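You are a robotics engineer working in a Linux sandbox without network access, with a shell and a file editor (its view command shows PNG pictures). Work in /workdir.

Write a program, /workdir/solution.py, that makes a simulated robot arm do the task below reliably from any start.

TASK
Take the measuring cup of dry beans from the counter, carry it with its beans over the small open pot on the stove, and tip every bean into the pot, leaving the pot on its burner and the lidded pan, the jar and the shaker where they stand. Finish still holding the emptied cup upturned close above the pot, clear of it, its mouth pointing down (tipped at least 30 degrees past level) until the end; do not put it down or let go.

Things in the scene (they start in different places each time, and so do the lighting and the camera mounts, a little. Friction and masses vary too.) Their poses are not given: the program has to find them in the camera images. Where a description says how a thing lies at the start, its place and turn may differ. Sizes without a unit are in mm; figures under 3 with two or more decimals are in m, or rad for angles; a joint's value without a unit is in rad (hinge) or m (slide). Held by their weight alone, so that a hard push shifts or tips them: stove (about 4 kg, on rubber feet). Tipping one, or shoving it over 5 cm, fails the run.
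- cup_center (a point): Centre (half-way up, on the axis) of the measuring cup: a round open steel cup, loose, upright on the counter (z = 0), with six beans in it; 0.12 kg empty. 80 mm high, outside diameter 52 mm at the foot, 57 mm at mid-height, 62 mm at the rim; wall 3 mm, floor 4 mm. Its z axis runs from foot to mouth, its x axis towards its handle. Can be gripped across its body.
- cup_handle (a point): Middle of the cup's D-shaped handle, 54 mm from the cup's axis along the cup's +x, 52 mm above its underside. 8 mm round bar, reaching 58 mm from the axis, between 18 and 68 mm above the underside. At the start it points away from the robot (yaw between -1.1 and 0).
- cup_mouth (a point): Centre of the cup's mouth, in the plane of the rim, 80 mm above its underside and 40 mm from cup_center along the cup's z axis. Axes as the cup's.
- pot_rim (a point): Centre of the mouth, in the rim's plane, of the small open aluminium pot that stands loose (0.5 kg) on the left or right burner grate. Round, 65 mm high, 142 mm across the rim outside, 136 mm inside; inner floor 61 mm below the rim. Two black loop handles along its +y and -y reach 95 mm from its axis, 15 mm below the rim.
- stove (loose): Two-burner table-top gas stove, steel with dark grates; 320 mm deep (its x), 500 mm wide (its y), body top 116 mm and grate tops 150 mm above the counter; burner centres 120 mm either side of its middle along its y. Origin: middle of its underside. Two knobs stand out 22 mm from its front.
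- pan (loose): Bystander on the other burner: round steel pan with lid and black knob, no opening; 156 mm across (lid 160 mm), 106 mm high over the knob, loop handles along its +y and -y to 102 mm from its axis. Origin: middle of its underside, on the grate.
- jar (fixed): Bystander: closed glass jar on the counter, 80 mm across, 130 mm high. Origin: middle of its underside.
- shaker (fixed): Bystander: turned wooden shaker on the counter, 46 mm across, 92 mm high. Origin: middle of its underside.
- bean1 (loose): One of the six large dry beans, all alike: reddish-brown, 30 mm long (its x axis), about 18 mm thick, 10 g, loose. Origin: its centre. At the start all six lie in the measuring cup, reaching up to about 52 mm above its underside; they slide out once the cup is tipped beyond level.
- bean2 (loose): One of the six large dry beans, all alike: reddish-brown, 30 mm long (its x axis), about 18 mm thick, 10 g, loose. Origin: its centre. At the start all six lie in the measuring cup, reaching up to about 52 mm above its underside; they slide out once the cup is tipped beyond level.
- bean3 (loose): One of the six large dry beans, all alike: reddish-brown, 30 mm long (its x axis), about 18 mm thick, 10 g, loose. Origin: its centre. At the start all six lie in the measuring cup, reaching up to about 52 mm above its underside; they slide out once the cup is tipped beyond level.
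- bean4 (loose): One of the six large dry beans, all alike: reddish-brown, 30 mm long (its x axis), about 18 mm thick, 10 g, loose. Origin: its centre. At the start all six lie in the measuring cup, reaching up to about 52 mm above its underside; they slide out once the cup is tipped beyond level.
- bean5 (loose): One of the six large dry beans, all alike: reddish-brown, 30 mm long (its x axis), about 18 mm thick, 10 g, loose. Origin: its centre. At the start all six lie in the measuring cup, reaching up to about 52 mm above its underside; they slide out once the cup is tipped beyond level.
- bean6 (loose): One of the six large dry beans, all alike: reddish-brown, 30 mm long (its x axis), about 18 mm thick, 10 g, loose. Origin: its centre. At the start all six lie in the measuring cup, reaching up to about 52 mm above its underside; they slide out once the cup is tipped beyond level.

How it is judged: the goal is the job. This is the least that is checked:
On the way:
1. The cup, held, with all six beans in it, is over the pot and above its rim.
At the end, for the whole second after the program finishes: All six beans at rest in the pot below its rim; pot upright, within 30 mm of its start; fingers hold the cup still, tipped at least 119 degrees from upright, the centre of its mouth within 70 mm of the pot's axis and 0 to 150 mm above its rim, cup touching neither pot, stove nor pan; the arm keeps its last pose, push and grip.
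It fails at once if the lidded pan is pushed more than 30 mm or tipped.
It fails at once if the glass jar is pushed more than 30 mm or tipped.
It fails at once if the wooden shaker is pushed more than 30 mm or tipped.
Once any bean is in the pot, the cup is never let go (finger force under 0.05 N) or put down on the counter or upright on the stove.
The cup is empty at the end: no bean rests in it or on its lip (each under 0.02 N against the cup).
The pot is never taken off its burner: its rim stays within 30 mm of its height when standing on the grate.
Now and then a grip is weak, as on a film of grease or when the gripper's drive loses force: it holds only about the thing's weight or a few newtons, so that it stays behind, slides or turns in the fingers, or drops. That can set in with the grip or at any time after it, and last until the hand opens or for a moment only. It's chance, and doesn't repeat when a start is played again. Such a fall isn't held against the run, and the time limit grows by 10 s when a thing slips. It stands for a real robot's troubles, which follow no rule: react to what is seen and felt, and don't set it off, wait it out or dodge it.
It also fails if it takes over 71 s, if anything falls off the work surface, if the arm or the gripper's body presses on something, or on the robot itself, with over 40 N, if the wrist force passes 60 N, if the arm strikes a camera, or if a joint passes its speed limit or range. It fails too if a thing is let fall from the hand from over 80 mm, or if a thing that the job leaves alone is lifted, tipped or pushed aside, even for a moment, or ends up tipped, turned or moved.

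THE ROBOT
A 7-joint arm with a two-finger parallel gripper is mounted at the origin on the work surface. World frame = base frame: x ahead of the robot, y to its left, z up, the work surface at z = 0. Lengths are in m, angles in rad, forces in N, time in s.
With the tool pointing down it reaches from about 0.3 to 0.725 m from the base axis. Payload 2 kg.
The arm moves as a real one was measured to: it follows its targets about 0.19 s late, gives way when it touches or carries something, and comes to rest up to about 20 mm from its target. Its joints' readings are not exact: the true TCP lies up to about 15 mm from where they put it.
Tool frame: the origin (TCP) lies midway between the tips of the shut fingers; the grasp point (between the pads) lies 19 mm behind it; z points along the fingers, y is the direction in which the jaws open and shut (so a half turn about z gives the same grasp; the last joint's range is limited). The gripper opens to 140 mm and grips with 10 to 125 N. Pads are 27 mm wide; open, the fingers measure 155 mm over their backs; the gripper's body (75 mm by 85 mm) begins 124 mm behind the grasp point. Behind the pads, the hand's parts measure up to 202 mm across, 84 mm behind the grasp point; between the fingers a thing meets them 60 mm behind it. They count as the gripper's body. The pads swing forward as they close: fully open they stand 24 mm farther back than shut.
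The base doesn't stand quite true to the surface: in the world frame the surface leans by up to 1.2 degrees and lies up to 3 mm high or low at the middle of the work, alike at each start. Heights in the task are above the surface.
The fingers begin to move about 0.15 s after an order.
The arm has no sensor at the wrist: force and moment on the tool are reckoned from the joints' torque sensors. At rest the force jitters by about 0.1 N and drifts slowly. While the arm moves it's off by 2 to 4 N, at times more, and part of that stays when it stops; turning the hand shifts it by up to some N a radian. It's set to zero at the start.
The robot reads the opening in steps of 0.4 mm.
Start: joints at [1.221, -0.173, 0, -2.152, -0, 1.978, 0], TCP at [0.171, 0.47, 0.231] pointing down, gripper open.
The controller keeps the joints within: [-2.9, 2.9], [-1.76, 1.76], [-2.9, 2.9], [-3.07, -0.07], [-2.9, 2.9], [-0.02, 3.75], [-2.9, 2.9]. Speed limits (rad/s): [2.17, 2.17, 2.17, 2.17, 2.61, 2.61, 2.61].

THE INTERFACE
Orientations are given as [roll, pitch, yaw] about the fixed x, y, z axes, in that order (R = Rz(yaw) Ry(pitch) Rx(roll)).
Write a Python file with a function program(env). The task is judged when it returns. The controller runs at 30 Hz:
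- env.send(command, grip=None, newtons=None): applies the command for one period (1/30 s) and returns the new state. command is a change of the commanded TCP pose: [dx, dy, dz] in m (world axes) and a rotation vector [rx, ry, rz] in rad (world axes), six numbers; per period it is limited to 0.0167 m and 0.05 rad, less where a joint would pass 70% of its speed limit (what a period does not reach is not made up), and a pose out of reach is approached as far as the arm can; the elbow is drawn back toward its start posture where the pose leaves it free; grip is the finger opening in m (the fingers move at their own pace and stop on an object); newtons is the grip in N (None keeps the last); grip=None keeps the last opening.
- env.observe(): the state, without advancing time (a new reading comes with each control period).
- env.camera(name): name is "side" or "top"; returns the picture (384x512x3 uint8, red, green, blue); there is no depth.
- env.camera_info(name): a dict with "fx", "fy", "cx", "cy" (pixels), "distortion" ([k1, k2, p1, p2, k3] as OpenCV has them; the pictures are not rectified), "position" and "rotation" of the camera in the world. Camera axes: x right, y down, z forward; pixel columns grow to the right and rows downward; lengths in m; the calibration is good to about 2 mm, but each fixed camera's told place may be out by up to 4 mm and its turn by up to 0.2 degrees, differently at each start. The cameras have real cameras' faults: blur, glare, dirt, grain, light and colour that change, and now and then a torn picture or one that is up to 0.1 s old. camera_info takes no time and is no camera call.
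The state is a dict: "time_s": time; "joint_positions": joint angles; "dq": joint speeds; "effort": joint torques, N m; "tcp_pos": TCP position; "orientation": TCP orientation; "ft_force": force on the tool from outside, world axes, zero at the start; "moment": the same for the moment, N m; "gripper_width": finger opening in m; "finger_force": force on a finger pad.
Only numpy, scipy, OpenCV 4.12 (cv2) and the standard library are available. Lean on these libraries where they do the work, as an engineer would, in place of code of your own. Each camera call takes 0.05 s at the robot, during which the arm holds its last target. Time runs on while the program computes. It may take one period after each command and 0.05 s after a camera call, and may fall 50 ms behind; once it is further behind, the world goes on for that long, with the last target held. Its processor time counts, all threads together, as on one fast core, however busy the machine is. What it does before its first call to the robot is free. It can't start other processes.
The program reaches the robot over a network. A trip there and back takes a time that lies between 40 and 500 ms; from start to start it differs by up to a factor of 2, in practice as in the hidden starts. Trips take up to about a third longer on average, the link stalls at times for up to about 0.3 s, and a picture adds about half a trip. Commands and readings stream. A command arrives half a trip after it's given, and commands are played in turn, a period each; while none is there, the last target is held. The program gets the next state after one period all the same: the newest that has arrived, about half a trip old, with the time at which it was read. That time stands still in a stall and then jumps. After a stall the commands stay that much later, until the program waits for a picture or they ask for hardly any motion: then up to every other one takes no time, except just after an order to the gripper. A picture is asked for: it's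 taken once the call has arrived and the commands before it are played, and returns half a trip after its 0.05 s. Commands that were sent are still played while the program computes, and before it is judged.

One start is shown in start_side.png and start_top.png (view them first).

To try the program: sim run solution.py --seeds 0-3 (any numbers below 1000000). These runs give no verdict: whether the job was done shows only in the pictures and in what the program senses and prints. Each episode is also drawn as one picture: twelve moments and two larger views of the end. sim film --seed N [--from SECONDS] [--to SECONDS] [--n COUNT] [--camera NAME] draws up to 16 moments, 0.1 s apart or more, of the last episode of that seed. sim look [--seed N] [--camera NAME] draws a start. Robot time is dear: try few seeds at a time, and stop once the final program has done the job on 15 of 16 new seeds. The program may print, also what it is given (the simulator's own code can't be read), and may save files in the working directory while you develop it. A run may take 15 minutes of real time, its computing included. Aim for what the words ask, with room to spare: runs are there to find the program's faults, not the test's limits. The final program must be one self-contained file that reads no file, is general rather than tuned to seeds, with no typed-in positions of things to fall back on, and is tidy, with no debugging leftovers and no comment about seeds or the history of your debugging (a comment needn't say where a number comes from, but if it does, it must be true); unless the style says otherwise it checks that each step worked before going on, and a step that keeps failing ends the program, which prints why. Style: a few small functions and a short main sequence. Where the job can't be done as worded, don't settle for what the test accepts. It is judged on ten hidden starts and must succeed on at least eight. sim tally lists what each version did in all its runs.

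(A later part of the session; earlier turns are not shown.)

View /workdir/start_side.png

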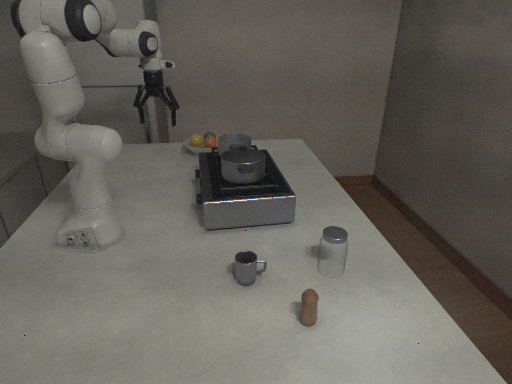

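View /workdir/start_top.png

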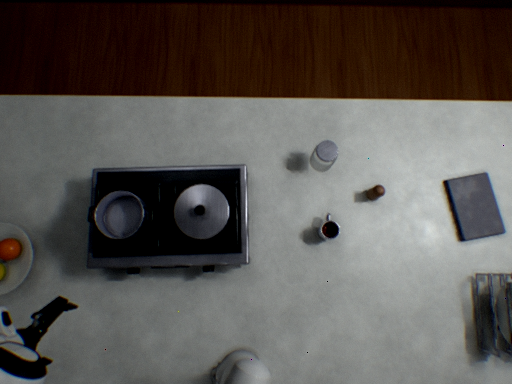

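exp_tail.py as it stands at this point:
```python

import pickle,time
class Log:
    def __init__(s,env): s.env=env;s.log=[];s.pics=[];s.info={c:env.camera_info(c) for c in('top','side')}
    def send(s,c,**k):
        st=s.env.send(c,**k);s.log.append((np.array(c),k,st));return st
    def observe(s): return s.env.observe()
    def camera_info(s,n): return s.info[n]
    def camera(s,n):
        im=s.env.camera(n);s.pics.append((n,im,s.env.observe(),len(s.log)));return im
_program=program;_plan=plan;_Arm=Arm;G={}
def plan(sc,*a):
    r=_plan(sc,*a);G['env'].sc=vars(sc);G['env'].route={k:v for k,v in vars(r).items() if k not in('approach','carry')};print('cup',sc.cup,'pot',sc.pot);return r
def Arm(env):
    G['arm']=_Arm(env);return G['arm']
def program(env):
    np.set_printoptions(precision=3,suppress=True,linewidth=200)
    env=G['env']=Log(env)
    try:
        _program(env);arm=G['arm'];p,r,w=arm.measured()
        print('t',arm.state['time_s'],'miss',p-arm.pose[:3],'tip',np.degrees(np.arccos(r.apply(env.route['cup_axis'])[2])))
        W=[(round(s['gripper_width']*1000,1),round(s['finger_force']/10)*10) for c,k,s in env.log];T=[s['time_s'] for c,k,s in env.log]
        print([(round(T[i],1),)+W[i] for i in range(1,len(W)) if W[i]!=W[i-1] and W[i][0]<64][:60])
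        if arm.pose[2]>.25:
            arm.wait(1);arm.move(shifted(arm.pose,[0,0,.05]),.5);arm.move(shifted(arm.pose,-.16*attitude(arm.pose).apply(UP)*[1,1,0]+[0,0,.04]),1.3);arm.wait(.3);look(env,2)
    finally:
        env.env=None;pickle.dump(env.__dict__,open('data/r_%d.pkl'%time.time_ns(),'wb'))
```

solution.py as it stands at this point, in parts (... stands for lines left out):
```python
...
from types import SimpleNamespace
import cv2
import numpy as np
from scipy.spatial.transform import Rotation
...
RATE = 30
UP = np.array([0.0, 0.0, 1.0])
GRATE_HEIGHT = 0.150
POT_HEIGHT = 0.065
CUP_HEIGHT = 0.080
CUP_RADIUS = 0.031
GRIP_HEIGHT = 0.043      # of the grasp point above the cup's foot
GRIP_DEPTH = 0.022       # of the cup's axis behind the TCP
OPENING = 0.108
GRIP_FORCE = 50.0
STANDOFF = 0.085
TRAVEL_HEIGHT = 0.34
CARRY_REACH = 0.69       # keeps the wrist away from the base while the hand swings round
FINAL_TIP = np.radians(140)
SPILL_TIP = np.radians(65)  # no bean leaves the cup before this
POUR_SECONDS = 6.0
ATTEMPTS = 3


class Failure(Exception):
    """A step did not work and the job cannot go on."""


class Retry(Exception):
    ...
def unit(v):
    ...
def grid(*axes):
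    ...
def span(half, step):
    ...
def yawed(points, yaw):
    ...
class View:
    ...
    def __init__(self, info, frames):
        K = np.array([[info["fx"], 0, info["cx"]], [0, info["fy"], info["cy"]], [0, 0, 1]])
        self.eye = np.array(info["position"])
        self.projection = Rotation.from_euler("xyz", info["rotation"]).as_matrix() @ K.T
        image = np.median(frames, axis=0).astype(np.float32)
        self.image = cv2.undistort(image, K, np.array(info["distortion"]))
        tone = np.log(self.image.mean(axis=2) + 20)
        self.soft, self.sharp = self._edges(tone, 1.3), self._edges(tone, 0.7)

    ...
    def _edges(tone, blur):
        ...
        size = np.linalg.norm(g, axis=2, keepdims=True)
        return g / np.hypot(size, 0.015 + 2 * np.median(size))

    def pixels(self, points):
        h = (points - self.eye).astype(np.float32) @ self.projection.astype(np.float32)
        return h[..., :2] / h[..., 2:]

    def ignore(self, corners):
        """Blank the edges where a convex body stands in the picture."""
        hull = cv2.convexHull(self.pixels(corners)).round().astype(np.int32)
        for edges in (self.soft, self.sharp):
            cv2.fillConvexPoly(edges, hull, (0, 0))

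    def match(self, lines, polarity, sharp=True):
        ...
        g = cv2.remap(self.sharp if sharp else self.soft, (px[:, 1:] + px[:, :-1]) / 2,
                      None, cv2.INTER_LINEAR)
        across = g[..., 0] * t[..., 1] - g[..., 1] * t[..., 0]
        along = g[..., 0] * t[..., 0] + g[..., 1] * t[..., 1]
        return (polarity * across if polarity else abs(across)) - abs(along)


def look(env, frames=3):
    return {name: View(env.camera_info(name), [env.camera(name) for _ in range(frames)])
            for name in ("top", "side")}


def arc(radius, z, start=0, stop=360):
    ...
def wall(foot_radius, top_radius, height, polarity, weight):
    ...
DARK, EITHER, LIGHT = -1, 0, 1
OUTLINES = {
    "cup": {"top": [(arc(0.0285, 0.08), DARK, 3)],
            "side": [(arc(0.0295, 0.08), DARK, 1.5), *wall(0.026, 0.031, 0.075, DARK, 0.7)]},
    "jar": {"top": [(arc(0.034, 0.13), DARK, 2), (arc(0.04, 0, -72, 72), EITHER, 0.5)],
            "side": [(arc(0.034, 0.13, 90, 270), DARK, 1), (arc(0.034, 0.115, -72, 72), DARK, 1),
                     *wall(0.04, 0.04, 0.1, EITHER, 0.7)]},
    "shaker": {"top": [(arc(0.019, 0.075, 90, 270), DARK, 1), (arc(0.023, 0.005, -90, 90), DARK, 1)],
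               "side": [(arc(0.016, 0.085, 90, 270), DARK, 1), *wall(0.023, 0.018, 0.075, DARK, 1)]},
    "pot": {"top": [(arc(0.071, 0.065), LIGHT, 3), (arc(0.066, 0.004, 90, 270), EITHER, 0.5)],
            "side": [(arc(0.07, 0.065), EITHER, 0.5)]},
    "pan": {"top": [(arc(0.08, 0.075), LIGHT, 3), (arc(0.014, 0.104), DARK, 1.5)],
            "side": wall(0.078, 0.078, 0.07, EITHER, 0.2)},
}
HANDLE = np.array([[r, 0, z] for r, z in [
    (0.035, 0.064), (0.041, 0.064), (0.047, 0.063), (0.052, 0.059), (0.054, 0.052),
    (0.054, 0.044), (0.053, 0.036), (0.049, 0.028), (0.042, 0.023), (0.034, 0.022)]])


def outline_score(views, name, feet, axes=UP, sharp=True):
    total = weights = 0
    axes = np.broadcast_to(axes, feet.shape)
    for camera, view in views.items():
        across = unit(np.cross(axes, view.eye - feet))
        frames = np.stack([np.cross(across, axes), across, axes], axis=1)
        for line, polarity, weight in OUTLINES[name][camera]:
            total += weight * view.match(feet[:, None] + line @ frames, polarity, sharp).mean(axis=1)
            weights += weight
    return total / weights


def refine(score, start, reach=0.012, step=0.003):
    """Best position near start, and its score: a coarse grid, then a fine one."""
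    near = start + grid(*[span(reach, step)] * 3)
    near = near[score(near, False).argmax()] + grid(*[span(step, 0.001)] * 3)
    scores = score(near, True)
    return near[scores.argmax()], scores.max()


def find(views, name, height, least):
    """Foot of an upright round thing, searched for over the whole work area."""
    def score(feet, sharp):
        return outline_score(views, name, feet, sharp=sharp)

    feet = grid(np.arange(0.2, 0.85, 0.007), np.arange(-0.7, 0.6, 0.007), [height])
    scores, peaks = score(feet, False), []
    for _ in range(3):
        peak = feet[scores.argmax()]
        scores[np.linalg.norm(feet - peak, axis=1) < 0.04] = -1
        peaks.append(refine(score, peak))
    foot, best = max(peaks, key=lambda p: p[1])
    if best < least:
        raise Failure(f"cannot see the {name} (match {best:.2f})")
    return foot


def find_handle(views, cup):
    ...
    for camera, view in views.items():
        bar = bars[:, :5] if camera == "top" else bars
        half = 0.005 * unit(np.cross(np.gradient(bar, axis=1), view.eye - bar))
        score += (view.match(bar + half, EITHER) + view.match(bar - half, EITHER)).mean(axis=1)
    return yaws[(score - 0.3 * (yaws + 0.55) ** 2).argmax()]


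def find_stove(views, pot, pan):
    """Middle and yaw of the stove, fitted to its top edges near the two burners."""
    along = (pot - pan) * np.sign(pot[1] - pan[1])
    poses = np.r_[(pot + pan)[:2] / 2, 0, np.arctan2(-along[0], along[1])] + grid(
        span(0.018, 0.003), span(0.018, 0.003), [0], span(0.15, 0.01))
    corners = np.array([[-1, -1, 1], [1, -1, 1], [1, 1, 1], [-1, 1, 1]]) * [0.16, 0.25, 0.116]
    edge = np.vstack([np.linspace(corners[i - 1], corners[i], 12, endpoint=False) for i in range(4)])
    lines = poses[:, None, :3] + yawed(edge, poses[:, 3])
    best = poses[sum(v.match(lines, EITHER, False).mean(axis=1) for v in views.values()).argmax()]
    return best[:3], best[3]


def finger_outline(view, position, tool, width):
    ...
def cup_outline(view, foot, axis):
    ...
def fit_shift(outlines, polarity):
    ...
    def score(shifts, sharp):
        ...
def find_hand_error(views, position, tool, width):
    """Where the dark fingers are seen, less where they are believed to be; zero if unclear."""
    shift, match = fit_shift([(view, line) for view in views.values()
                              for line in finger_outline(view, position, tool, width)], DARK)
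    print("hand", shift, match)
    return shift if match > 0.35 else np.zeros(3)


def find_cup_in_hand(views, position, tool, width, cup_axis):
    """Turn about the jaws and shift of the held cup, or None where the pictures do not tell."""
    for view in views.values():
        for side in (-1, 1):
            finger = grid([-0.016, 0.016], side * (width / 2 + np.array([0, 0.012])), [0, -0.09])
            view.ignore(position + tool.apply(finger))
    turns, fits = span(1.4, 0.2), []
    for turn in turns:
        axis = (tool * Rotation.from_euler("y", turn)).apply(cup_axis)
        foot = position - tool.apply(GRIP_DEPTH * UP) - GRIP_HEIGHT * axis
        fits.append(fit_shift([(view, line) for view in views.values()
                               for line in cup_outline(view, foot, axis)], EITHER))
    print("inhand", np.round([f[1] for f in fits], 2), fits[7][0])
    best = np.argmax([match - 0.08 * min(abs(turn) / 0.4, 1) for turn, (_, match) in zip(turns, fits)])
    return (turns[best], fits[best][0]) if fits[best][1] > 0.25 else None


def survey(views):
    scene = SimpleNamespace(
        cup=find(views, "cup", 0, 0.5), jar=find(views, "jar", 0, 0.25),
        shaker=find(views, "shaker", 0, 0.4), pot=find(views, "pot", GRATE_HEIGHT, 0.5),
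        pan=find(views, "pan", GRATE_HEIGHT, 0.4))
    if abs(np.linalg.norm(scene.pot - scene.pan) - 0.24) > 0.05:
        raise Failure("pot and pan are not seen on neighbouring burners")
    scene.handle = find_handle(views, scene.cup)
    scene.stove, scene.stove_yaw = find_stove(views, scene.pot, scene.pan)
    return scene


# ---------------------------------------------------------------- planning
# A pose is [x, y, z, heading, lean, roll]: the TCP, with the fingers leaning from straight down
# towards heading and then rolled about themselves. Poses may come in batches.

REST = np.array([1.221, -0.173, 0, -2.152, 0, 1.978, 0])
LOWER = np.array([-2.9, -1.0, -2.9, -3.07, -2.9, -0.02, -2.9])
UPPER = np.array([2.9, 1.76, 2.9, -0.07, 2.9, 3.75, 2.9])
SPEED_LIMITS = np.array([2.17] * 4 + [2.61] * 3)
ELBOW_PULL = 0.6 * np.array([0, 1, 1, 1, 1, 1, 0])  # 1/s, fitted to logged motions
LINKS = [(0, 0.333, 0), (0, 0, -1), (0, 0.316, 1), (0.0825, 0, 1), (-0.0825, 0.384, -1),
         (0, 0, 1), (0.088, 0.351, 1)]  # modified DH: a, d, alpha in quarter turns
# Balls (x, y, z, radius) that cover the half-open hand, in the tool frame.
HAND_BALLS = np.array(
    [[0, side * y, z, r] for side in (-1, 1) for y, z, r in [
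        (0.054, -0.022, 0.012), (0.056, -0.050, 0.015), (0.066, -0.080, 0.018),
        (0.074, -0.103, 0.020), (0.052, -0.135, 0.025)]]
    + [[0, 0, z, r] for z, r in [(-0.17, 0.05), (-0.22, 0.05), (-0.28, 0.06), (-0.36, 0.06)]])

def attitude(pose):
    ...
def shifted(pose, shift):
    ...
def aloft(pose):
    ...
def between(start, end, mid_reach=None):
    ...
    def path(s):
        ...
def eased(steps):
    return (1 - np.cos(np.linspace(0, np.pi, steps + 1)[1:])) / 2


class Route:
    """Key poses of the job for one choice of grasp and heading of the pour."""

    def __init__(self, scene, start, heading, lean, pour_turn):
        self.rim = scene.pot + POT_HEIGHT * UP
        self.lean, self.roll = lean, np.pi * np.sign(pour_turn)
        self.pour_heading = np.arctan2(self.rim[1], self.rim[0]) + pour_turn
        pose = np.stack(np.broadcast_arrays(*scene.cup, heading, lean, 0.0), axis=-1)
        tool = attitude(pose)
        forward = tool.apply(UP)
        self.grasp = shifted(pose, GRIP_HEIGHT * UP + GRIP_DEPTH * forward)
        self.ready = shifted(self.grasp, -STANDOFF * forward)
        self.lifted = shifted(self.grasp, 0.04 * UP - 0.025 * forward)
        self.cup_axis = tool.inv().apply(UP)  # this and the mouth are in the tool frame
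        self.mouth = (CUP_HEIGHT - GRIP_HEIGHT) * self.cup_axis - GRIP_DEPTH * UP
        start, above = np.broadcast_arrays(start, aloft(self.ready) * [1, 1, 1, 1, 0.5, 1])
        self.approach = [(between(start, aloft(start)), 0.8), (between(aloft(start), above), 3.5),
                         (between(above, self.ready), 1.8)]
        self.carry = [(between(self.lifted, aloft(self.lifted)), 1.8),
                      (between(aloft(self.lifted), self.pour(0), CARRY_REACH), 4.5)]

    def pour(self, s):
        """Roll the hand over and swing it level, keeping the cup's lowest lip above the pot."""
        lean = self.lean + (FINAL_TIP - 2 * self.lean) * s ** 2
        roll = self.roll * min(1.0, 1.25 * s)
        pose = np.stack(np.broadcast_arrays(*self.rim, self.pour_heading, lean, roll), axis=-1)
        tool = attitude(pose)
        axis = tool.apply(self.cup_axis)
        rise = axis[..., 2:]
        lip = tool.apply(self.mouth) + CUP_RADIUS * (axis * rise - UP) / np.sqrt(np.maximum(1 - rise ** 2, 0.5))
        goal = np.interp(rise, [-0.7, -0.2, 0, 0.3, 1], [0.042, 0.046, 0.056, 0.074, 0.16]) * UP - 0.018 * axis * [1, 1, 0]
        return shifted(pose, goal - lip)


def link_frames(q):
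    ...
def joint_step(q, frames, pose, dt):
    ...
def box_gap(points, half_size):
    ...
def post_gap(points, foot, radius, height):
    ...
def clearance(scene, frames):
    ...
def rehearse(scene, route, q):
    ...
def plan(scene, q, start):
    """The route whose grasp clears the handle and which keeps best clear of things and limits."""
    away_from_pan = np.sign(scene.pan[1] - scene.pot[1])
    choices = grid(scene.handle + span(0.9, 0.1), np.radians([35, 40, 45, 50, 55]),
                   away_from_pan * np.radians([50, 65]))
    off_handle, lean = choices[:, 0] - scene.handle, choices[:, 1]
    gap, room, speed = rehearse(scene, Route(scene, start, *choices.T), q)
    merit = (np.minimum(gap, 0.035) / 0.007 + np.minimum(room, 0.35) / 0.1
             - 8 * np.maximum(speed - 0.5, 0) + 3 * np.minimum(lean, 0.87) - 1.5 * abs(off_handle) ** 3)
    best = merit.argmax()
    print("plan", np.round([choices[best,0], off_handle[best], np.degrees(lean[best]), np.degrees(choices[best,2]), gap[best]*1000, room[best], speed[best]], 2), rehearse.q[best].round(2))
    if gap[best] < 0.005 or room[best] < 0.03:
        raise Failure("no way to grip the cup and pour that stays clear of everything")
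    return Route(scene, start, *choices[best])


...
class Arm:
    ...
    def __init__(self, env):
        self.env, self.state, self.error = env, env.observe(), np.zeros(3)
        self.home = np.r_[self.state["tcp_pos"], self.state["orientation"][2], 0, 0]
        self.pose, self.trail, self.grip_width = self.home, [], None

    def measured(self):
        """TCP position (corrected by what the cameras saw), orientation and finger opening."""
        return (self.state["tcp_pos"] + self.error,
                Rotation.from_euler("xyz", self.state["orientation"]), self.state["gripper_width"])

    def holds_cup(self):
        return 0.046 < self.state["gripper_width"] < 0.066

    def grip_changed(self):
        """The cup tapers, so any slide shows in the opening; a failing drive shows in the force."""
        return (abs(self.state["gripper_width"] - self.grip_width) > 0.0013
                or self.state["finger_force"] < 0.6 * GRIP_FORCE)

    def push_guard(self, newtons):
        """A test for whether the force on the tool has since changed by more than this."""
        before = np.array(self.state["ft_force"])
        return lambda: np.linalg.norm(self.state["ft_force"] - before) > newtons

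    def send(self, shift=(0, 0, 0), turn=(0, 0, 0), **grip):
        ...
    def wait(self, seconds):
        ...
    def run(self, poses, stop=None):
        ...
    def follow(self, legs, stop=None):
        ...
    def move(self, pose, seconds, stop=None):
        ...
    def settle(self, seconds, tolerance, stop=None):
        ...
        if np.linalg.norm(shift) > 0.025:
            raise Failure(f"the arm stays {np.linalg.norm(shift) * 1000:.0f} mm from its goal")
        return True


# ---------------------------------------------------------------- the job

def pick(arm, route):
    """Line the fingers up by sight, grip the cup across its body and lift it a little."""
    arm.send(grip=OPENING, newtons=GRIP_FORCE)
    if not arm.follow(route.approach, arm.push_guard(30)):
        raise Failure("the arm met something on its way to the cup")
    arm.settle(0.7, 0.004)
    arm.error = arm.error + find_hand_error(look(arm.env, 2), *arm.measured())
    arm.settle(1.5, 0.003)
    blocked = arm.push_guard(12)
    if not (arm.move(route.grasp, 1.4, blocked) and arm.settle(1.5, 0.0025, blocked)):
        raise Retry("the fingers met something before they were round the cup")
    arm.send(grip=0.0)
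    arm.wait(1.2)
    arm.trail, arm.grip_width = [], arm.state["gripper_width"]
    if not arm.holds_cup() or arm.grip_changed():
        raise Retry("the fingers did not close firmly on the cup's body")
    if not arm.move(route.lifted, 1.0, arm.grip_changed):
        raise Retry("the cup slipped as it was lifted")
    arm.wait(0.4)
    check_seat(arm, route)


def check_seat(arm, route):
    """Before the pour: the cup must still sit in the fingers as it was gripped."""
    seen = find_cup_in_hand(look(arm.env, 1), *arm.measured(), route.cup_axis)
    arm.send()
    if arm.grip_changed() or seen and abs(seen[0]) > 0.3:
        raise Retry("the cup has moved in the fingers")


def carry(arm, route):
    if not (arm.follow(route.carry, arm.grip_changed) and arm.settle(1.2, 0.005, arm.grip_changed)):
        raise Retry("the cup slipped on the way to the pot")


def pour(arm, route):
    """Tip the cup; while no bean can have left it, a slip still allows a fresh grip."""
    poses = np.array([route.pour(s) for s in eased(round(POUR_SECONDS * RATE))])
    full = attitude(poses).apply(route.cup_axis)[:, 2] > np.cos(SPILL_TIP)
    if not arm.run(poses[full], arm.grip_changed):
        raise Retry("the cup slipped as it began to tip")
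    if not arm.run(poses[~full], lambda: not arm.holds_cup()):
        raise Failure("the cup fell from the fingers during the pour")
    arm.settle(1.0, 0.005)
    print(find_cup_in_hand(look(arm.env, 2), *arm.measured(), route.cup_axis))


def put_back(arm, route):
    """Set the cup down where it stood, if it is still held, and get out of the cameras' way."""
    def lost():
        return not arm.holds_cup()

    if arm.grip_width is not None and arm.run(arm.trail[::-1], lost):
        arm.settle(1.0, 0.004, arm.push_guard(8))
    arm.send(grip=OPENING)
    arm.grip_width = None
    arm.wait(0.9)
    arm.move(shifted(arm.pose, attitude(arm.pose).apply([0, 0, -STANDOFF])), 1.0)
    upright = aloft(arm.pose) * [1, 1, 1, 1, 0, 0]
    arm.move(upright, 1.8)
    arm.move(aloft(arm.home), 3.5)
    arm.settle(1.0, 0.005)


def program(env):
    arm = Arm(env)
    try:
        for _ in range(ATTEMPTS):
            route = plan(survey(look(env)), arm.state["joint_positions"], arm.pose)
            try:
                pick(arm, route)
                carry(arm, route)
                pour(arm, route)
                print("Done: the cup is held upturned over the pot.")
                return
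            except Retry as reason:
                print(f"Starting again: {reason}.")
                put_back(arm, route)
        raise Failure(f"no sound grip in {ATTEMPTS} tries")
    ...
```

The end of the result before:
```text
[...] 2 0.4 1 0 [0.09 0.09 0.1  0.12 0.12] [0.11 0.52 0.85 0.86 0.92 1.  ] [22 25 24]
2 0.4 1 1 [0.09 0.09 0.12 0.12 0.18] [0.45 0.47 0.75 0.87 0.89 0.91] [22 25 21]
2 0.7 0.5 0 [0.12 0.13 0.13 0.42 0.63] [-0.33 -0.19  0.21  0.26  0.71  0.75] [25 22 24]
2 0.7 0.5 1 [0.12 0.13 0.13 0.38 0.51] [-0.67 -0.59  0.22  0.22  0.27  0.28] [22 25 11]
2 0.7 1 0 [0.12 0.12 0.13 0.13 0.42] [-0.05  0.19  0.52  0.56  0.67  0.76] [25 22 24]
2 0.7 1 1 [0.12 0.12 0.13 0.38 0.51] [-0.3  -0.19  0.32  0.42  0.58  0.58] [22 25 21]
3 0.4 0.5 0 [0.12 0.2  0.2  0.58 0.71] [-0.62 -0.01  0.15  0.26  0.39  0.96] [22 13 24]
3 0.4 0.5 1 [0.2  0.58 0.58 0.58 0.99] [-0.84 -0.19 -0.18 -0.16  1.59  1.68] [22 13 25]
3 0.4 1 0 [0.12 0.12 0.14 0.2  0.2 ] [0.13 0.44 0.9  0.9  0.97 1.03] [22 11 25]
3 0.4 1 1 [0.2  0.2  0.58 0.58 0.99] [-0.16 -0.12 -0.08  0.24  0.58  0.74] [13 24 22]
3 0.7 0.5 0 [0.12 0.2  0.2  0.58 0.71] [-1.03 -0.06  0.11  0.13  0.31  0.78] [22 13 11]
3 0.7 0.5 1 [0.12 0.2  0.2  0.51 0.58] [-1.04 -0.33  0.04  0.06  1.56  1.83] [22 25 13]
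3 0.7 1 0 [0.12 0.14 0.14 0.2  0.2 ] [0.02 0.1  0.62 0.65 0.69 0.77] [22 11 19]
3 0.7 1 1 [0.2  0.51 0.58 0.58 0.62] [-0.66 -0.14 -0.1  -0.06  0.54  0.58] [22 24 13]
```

```bash
cd /workdir; cat > t10.py <<'E'
import pickle,glob,sys
from solution import *
R=[pickle.load(open(f,'rb')) for f in sorted(glob.glob('data/r_*'))]
T=[]
for r in R:
    G={}
    for n,im,s,k in r['pics']: G.setdefault(k,{}).setdefault(n,[]).append((im,s))
    G=list(G.values());mk=lambda g:({c:View(r['info'][c],[a for a,b in g[c]]) for c in g},g['side'][-1][1])
    V,s=mk(G[-4]);err=find_hand_error(V,s['tcp_pos'],Rotation.from_euler('xyz',s['orientation']),s['gripper_width'])
    V,s=mk(G[-2]);tool=Rotation.from_euler('xyz',s['orientation']);p=s['tcp_pos']+err;ax=tool.apply(r['route']['cup_axis']);foot=p-tool.apply(GRIP_DEPTH*UP)-GRIP_HEIGHT*ax
    t=[]
    for v in V.values():
        c=v.pixels(foot+.04*ax);im=cv2.getRectSubPix(v.image,(61,61),(float(c[0]),float(c[1])));im=cv2.resize((255*np.clip(im/np.percentile(im,98),0,1)**.6).astype(np.uint8),(366,366),interpolation=cv2.INTER_CUBIC)
        for L,col in((cup_outline(v,foot,ax),(0,255,0)),(finger_outline(v,p,tool,s['gripper_width']),(255,255,0))):
            for u in (v.pixels(np.vstack(L))-c+30.5)*6: cv2.circle(im,(int(u[0]),int(u[1])),1,col,-1)
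        t.append(im)
    T.append(np.hstack(t))
cv2.imwrite('z.png',np.vstack([np.hstack(T[i:i+2]) for i in range(0,len(T),2)])[...,::-1])
E
python3 t10.py
```

View /workdir/z.png

```text
hand [-0.002  0.002 -0.007] 0.7214407251993815
hand [-0.005  0.002  0.   ] 0.46701762860086227
hand [-0.004  0.002 -0.001] 0.8209219610850016
hand [-0.002  0.006 -0.008] 0.5854187558597989
hand [-0.004  0.005 -0.003] 0.6567919368214077
hand [-0.001  0.004  0.   ] 0.757349701224433
hand [-0.003  0.006 -0.007] 0.6215185570293003
hand [-0.004  0.001 -0.001] 0.6028175895690918
```

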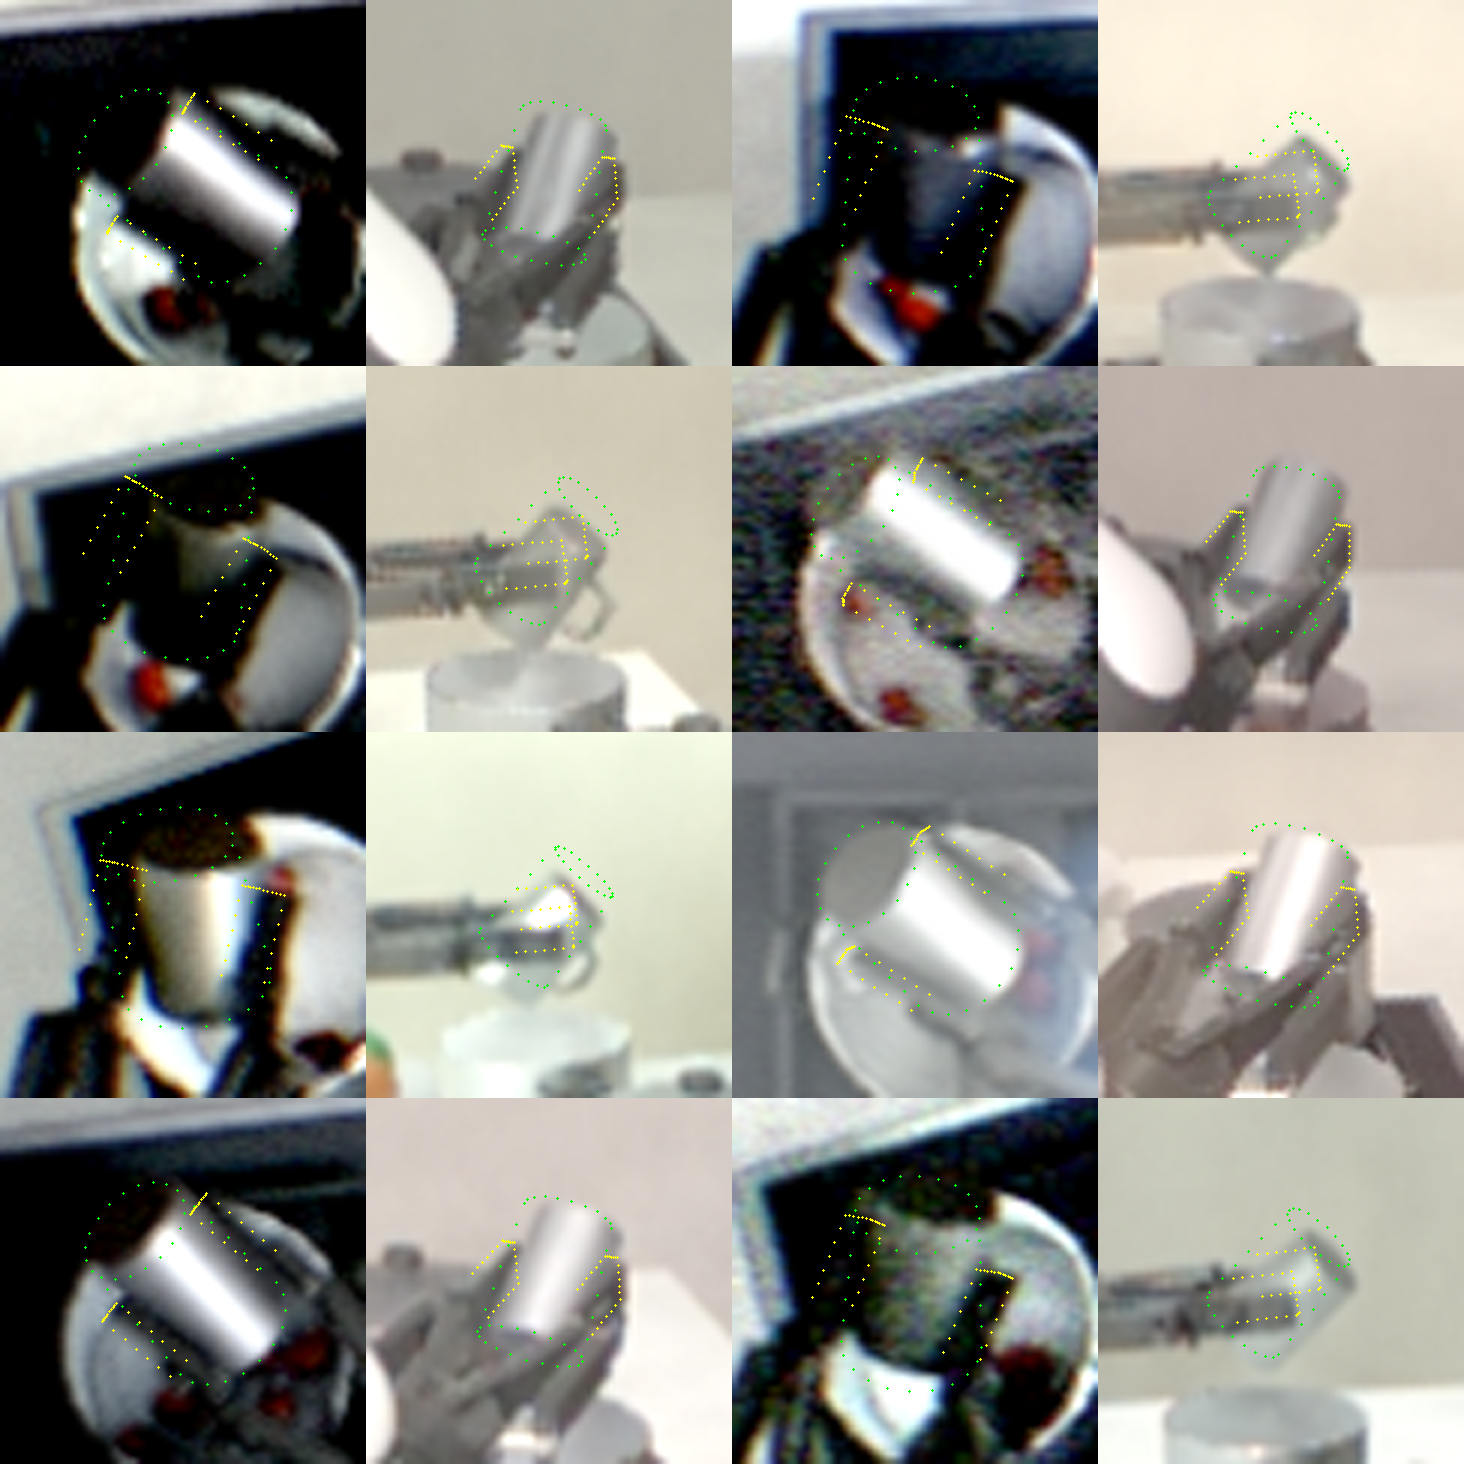

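```bash
cd /workdir; cat > t8.py <<'E'
import pickle,glob,sys,time,copy
from solution import *
np.set_printoptions(linewidth=220,precision=2,suppress=True)
R=[pickle.load(open(f,'rb')) for f in sorted(glob.glob('data/r_*'))]
C=[]
for r in R:
    G={}
    for n,im,s,k in r['pics']: G.setdefault(k,{}).setdefault(n,[]).append((im,s))
    G=list(G.values());mk=lambda g:({c:View(r['info'][c],[a for a,b in g[c]]) for c in g},g['side'][-1][1])
    V,s=mk(G[-4]);err=find_hand_error(V,s['tcp_pos'],Rotation.from_euler('xyz',s['orientation']),s['gripper_width'])
    for j in(-3,-2):
        V,s=mk(G[j]);C.append((V,s['tcp_pos']+err,Rotation.from_euler('xyz',s['orientation']),s['gripper_width'],r['route']['cup_axis']))
def run(mask,pol,pen):
    M=[]
    for V,p,tool,w,ca in C:
        V=copy.deepcopy(V)
        for v in V.values():
            d=unit(v.eye-p)@tool.apply([0,1,0])
            for side in(-1,1):
                if mask==2 or mask==1 and side*d>-.3: v.ignore(p+tool.apply(grid([-0.016, 0.016], side * (w / 2 + np.array([0, 0.012])), [0, -0.09])))
        S=[]
        for turn in span(1.2,.2):
            ax=(tool*Rotation.from_euler('y',turn)).apply(ca);foot=p-tool.apply(GRIP_DEPTH*UP)-GRIP_HEIGHT*ax
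            O=[(v,l) for v in V.values() for l in cup_outline(v,foot,ax)]
            L=[np.linalg.norm(np.ptp(v.pixels(l),axis=0)) for v,l in O]
            f=lambda sh,sharp:np.average([np.maximum(v.match(sh[:,None]+l,0,sharp),pol).mean(1) for v,l in O],axis=0,weights=L)-pen*(sh**2).sum(1)/.015**2
            S.append(refine(f,np.zeros(3),.02,.004)[1])
        S=np.array(S);M.append(S[5:8].max()-np.r_[S[:4],S[9:]].max())
    print(mask,pol,pen,np.array(M[::2]),np.array(M[1::2]))
for mask in(0,1,2):
    for pol in(-1,0):
        run(mask,pol,.015)
E
python3 t8.py | grep -v hand
```

```text
0 -1 0.015 [0.03 0.23 0.2  0.12 0.15 0.17 0.12 0.05] [-0.07 -0.02  0.16  0.06 -0.06  0.01 -0.07  0.07]
0 0 0.015 [0.03 0.16 0.17 0.08 0.12 0.13 0.07 0.04] [-0.02 -0.01  0.12  0.04 -0.04 -0.04 -0.06  0.09]
1 -1 0.015 [0.08 0.2  0.2  0.11 0.24 0.16 0.1  0.11] [-0.01 -0.01  0.14  0.02  0.04  0.05 -0.05  0.06]
1 0 0.015 [0.05 0.15 0.17 0.1  0.21 0.15 0.07 0.09] [-0.04 -0.01  0.12 -0.05 -0.    0.04 -0.03  0.1 ]
2 -1 0.015 [0.1  0.18 0.16 0.08 0.2  0.13 0.1  0.11] [-0.01 -0.    0.11 -0.07 -0.    0.02 -0.04  0.04]
2 0 0.015 [0.08 0.13 0.13 0.06 0.14 0.12 0.07 0.1 ] [-0.04  0.02  0.08 -0.07 -0.    0.04 -0.03  0.06]
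```

```bash
cd /workdir; python3 - <<'E'
s=open('solution.py').read()
def rep(a,b,n=1):
    global s
    assert a in s,a
    s=s.replace(a,b,n)
def cut(a,b,new):
    global s
    i=s.index(a);j=s.index(b,i) if b else len(s);s=s[:i]+new+s[j:]
rep("GRIP_FORCE = 50.0","GRIP_FORCE = 25.0")
rep("ATTEMPTS = 3","ATTEMPTS = 4\nTIME_LIMIT = 71.0\nREGRIP_SECONDS = 28.0    # from setting the cup down to the end of the job")
rep('''        self.soft, self.sharp =''','''        self.tone = cv2.GaussianBlur(tone, (0, 0), 0.4)
        self.soft, self.sharp =''')
rep('''    def ignore(''','''    def tone_at(self, points):
        return cv2.remap(self.tone, self.pixels(points), None, cv2.INTER_LINEAR)

    def ignore(''')
cut("def find(views","def find_stove",'''def find(views, name, feet, least):
    """Foot of an upright round thing, searched for around the given places."""
    def score(places, sharp):
        return outline_score(views, name, places, sharp)

    scores, peaks = score(feet, False), []
    for _ in range(3):
        peak = feet[scores.argmax()]
        scores[np.linalg.norm(feet - peak, axis=1) < 0.04] = -1
        peaks.append(refine(score, peak))
    foot, best = max(peaks, key=lambda p: p[1])
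    if best < least:
        raise Failure(f"cannot see the {name} standing upright (match {best:.2f})")
    return foot


def find_handle(views, cup):
    """Yaw of the cup's handle: a thin bar that is sharper than its shadow."""
    yaws = np.arange(-1.8, 0.7, 0.04)
    score = -1.2 * (yaws + 0.55) ** 2  # it usually points away from the robot
    for camera, view in views.items():
        bar = cup + yawed(HANDLE[:5] if camera == "top" else HANDLE, yaws)
        across = unit(np.cross(np.gradient(bar, axis=1), view.eye - bar))
        profile = np.array([view.tone_at(bar + offset * across) for offset in span(0.007, 0.0035)])
        ridge = np.sqrt(abs(np.diff(profile, 2, axis=0)).sum(axis=0)).mean(axis=1)
        score += ridge / ridge.std()
    return yaws[score.argmax()]


''')
cut("def outline_score","def refine",'''def outline_score(views, name, feet, sharp):
    total = weights = 0
    for camera, view in views.items():
        across = unit(np.cross(UP, view.eye - feet))
        frames = np.stack(np.broadcast_arrays(np.cross(across, UP), across, UP), axis=1)
        for line, polarity, weight in OUTLINES[name][camera]:
            total += weight * view.match(feet[:, None] + line @ frames, polarity, sharp).mean(axis=1)
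            weights += weight
    return total / weights


''')
cut("def find_cup_in_hand","def survey",'''def cup_has_turned(views, position, tool, width, cup_axis):
    """Whether the held cup clearly looks turned about the jaws, away from cup_axis."""
    for view in views.values():
        for side in (-1, 1):
            finger = grid([-0.016, 0.016], side * (width / 2 + np.array([0, 0.012])), [0, -0.09])
            view.ignore(position + tool.apply(finger))

    def match(turn):
        axis = (tool * Rotation.from_euler("y", turn)).apply(cup_axis)
        foot = position - tool.apply(GRIP_DEPTH * UP) - GRIP_HEIGHT * axis
        return fit_shift([(view, line) for view in views.values()
                          for line in cup_outline(view, foot, axis)], EITHER)[1]

    print("inhand", np.round([match(t) for t in span(.8,.2)], 2))
    return max(map(match, (-0.7, -0.45, 0.45, 0.7))) > max(map(match, (-0.15, 0, 0.15))) + 0.06


''')
cut("    scene = SimpleNamespace(","    if abs(np.linalg.norm(scene.pot",'''    counter = grid(np.arange(0.2, 0.85, 0.007), np.arange(-0.7, 0.6, 0.007), [0])
    grates = counter + GRATE_HEIGHT * UP
    scene = SimpleNamespace(
        cup=find(views, "cup", counter, 0.45), jar=find(views, "jar", counter, 0.25),
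        shaker=find(views, "shaker", counter, 0.35), pot=find(views, "pot", grates, 0.45),
        pan=find(views, "pan", grates, 0.4))
''')
rep('''(-0.36, 0.06)]])''','''(-0.36, 0.06)]]
    + [[0.05, 0.05, -0.265, 0.03]])''')
rep('''        self.approach = [(between(start, aloft(start)), 0.8), (between(aloft(start), above), 3.5),
                         (between(above, self.ready), 1.8)]
''','''        self.approach = [(between(start, self.ready), 0.8)] if regrip else [
            (between(start, aloft(start)), 0.8), (between(aloft(start), above), 3.5),
            (between(above, self.ready), 1.8)]
''')
rep("scene, start, heading, lean, pour_turn):","scene, start, regrip, heading, lean, pour_turn):")
rep("[0.042, 0.046, 0.056, 0.074, 0.16]","[0.05, 0.05, 0.057, 0.074, 0.16]")
cut("def plan(","    merit =",'''def plan(scene, q, start, regrip):
    """The route whose grasp clears the handle and which keeps best clear of things and limits."""
    if regrip:  # the hand is next to the cup already and may only turn a little
        headings, leans = start[3] + span(0.3, 0.1), [start[4]]
    else:
        headings, leans = scene.handle + span(0.9, 0.1), np.radians([35, 40, 45, 50, 55])
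    away_from_pan = np.sign(scene.pan[1] - scene.pot[1])
    choices = grid(headings, leans, away_from_pan * np.radians([50, 65]))
    off_handle, lean = choices[:, 0] - scene.handle, choices[:, 1]
    gap, room, speed = rehearse(scene, Route(scene, start, regrip, *choices.T), q)
''')
rep("Route(scene, start, *choices[best])","Route(scene, start, regrip, *choices[best])")
rep('''        self.home = np.r_[self.state["tcp_pos"], self.state["orientation"][2], 0, 0]
        self.pose, self.trail, self.grip_width = self.home, [], None
''','''        self.pose = np.r_[self.state["tcp_pos"], self.state["orientation"][2], 0, 0]
        self.trail, self.grip_width = [], None  # poses since the grip, and the opening it began with

    def look(self, frames):
        views = {name: View(self.env.camera_info(name), [self.env.camera(name) for _ in range(frames)])
                 for name in ("top", "side")}
        self.state = self.env.observe()
        return views
''')
cut("def look(env","def arc","")
rep('''    def push_guard''','''    def needs_regrip(self):
        """A changed grip is taken afresh, unless it still holds and time is too short for that."""
        time_left = TIME_LIMIT - self.state["time_s"] - len(self.trail) / RATE
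        return self.grip_changed() and (time_left > REGRIP_SECONDS or not self.holds_cup())

    def push_guard''')
cut("def pick(",None,'''def pick(arm, route):
    """Line the fingers up by sight, grip the cup across its body and lift it a little."""
    arm.send(grip=OPENING, newtons=GRIP_FORCE)
    if not arm.follow(route.approach, arm.push_guard(30)):
        raise Failure("the arm met something on its way to the cup")
    arm.settle(0.8, 0.004)
    arm.wait(0.3)
    arm.error = arm.error + find_hand_error(arm.look(2), *arm.measured())
    arm.settle(1.0, 0.004)
    blocked = arm.push_guard(12)
    if not (arm.move(route.grasp, 1.3, blocked) and arm.settle(1.5, 0.0025, blocked)):
        raise Retry("the fingers met something before they were round the cup")
    arm.send(grip=0.0)
    arm.wait(1.2)
    arm.trail, arm.grip_width = [], arm.state["gripper_width"]
    if not arm.holds_cup():
        raise Retry("the fingers did not close on the cup's body")
    if not arm.move(route.lifted, 1.0, arm.needs_regrip):
        raise Retry("the grip gave way as the cup was lifted")
    arm.wait(0.4)
    if cup_has_turned(arm.look(1), *arm.measured(), route.cup_axis) or arm.needs_regrip():
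        raise Retry("the lifted cup has moved in the fingers")


def carry(arm, route):
    if not (arm.follow(route.carry, arm.needs_regrip) and arm.settle(1.2, 0.005, arm.needs_regrip)):
        raise Retry("the grip gave way on the way to the pot")


def pour(arm, route):
    """Tip the cup; while no bean can have left it, a slip still allows a fresh grip."""
    poses = np.array([route.pour(s) for s in eased(round(POUR_SECONDS * RATE))])
    full = attitude(poses).apply(route.cup_axis)[:, 2] > np.cos(SPILL_TIP)
    if not arm.run(poses[full], arm.needs_regrip):
        raise Retry("the grip gave way as the cup began to tip")
    if not (arm.run(poses[~full], arm.lost_cup) and arm.settle(1.0, 0.005, arm.lost_cup)):
        raise Failure("the cup fell from the fingers during the pour")
    arm.wait(0.8)


def put_back(arm):
    """Take the cup back the way it came, let it go there and draw the fingers away from it."""
    if arm.grip_width is not None and arm.run(arm.trail[::-1], arm.lost_cup):
        arm.settle(0.8, 0.004, arm.push_guard(8))
    if arm.pose[2] > 2 * CUP_HEIGHT:
        raise Failure("the cup fell from the fingers, from too high to keep its beans")
    arm.send(grip=OPENING)
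    arm.grip_width = None
    arm.wait(0.8)
    arm.move(shifted(arm.pose, attitude(arm.pose).apply(-STANDOFF * UP)), 1.0)


def program(env):
    arm = Arm(env)
    try:
        scene = survey(arm.look(3))
        for attempt in range(ATTEMPTS):
            route = plan(scene, arm.state["joint_positions"], arm.pose, regrip=attempt > 0)
            try:
                pick(arm, route)
                carry(arm, route)
                pour(arm, route)
                print("Done: the cup is held upturned over the pot.")
                return
            except Retry as reason:
                print(f"Gripping afresh: {reason}.")
                put_back(arm)
                views = arm.look(2)
                scene.cup = find(views, "cup", scene.cup + grid(*[span(0.06, 0.004)] * 2, [0]), 0.35)
                scene.handle = find_handle(views, scene.cup)
        raise Failure(f"no sound grip in {ATTEMPTS} tries")
    except Failure as reason:
        print(f"Stopped: {reason}.")
''')
rep('''    def holds_cup(self):
        return 0.046 < self.state["gripper_width"] < 0.066''','''    def lost_cup(self):
        return not 0.046 < self.state["gripper_width"] < 0.066''')
rep("not self.holds_cup()","self.lost_cup()");rep("not arm.holds_cup()","arm.lost_cup()")
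open('solution.py','w').write(s)
t=open('exp_tail.py').read()
t=t.replace("def plan(sc,*a):","def plan(sc,*a,**k):").replace("_plan(sc,*a)","_plan(sc,*a,**k)").replace("arm.wait(1);arm.move","arm.look(1);arm.move").replace("look(env,2)","arm.look(2)").replace("round(s['finger_force']/10)*10","round(s['finger_force']/5)*5").replace("'pot',sc.pot)","'pot',sc.pot,'h',round(sc.handle,2))")
open('exp_tail.py','w').write(t)
E
mv data/r_* old; cat solution.py exp_tail.py > exp.py; sim run exp.py --seeds 20-27 | grep -v drawn
```

```text
seed 20: ran (37.67 s, 1.51 s of it while the program computed)
  peaks (forces smoothed over 0.04 s; joint_speed as a share of its limit): {'wrist_N': 2.5, 'joint_speed': 0.4}
  printed:
    plan [ 0.06  0.3  40.   50.   37.82  0.37  0.43] [-0.14  0.1  -0.27 -2.61  1.66  1.39  0.45]
    cup [ 0.366 -0.39  -0.001] pot [0.485 0.142 0.145] h -0.24
    hand [ 0.001 -0.002 -0.002] 0.8322041305541992
    inhand [0.13 0.15 0.13 0.25 0.34 0.23 0.2  0.13 0.1 ]
    Done: the cup is held upturned over the pot.
    t 32.8083 miss [ 0.004 -0.001 -0.   ] tip 140.73301615103748
    [(14.9, 57.9, 25), (14.9, 57.5, 25)]
seed 21: ran (36.58 s, 0.89 s of it while the program computed)
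  peaks (forces smoothed over 0.04 s; joint_speed as a share of its limit): {'wrist_N': 2.35, 'joint_speed': 0.46}
  printed:
    plan [ 0.18  0.7  40.   50.   37.86  0.35  0.48] [-0.26  0.29 -0.01 -2.32  1.81  1.51  0.53]
    cup [ 0.462 -0.307 -0.001] pot [0.599 0.159 0.147] h -0.52
    hand [-0.002  0.003 -0.007] 0.7586005805121527
    inhand [0.09 0.1  0.16 0.29 0.33 0.26 0.21 0.15 0.13]
    Done: the cup is held upturned over the pot.
    t 31.7333 miss [ 0.003 -0.002  0.002] tip 141.23197088761992
    [(13.7, 59.7, 25), (28.3, 59.3, 25)]
seed 22: ran (38.18 s, 1.19 s of it while the program computed)
  peaks (forces smoothed over 0.04 s; joint_speed as a share of its limit): {'wrist_N': 3.56, 'joint_speed': 0.39}
  printed:
    plan [ 0.42  0.5  40.   50.   37.85  0.41  0.42] [-0.37  0.23 -0.08 -2.39  1.79  1.47  0.52]
    cup [ 0.449 -0.248  0.002] pot [0.592 0.062 0.151] h -0.08
    hand [-0.004  0.    -0.001] 0.5680815890418158
    inhand [0.11 0.16 0.18 0.3  0.39 0.31 0.18 0.12 0.1 ]
    Done: the cup is held upturned over the pot.
    t 33.0333 miss [ 0.001 -0.002 -0.   ] tip 141.46766203802576
    [(14.7, 60.7, 5), (14.8, 59.7, 25)]
seed 23: ran (36.9 s, 0.84 s of it while the program computed)
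  peaks (forces smoothed over 0.04 s; joint_speed as a share of its limit): {'wrist_N': 2.98, 'joint_speed': 0.34}
  printed:
    plan [ -1.46  -0.7   45.   -50.    36.95   0.38   0.36] [ 1.17  0.39 -0.14 -2.08 -1.8   1.7  -0.64]
    cup [ 0.417 -0.253  0.001] pot [0.573 0.401 0.144] h -0.76
    hand [-0.007  0.001 -0.01 ] 0.6234897120793661
    inhand [0.18 0.23 0.3  0.33 0.42 0.33 0.3  0.24 0.19]
    Done: the cup is held upturned over the pot.
    t 32.225 miss [ 0. -0.  0.] tip 140.26798904337502
    [(14.4, 60.7, 0), (14.4, 59.3, 25), (28.9, 59.0, 25)]
seed 24: ran (37.08 s, 0.84 s of it while the program computed)
  peaks (forces smoothed over 0.04 s; joint_speed as a share of its limit): {'wrist_N': 2.7, 'joint_speed': 0.46}
  printed:
    plan [ -1.16   0.    45.   -50.    37.     0.42   0.47] [ 1.08  0.23  0.07 -2.32 -1.78  1.59 -0.58]
    cup [ 0.5   -0.221 -0.008] pot [0.502 0.368 0.142] h -1.16
    hand [-0.005  0.007 -0.012] 0.6508235140588549
    inhand [0.14 0.22 0.25 0.24 0.36 0.34 0.29 0.21 0.27]
    Done: the cup is held upturned over the pot.
    t 32.225 miss [ 0.004  0.003 -0.001] tip 141.47491694776363
    [(13.9, 59.0, 15), (14.0, 58.2, 25)]
seed 25: ran (36.65 s, 0.97 s of it while the program computed)
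  peaks (forces smoothed over 0.04 s; joint_speed as a share of its limit): {'wrist_N': 2.78, 'joint_speed': 0.55}
  printed:
    plan [  0.22   0.3   40.   -50.    37.84   0.32   0.56] [ 0.7   0.13  0.37 -2.53 -1.74  1.41 -0.51]
    cup [ 0.431 -0.289  0.003] pot [0.492 0.232 0.159] h -0.08
    hand [-0.001  0.005  0.001] 0.7297282435417175
    inhand [0.13 0.14 0.17 0.21 0.32 0.29 0.19 0.13 0.12]
    Done: the cup is held upturned over the pot.
    t 31.5667 miss [0.001 0.001 0.   ] tip 140.5612658165254
    [(13.7, 58.6, 10), (13.7, 58.2, 25)]
seed 26: ran (37.62 s, 1.3 s of it while the program computed)
  peaks (forces smoothed over 0.04 s; joint_speed as a share of its limit): {'wrist_N': 2.98, 'joint_speed': 0.51}
  printed:
    plan [-1.2  -0.6  40.   50.   37.85  0.51  0.54] [-0.16  0.2  -0.17 -2.43  1.78  1.45  0.52]
    cup [ 0.497 -0.327  0.   ] pot [0.561 0.146 0.153] h -0.6
    hand [-0.004  0.003 -0.004] 0.6286499343342251
    inhand [0.15 0.23 0.27 0.32 0.34 0.41 0.3  0.26 0.22]
    Done: the cup is held upturned over the pot.
    t 32.4 miss [ 0.005 -0.003 -0.001] tip 142.28324522501975
    [(13.9, 62.8, 0), (13.9, 58.6, 25)]
seed 27: ran (36.57 s, 0.89 s of it while the program computed)
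  peaks (forces smoothed over 0.04 s; joint_speed as a share of its limit): {'wrist_N': 3.08, 'joint_speed': 0.43}
  printed:
    plan [  0.24   0.6   35.   -50.    26.31   0.75   0.46] [ 0.97  0.55 -0.24 -2.   -1.86  1.59 -0.56]
    cup [ 0.609 -0.252  0.001] pot [0.676 0.231 0.147] h -0.36
    hand [-0.006 -0.003 -0.002] 0.5697024349742466
    inhand [0.1  0.15 0.24 0.16 0.22 0.19 0.14 0.14 0.07]
    Done: the cup is held upturned over the pot.
    t 31.4917 miss [-0.002  0.002  0.006] tip 139.41689075517675
    [(14.0, 60.7, 25)]
8 run
```

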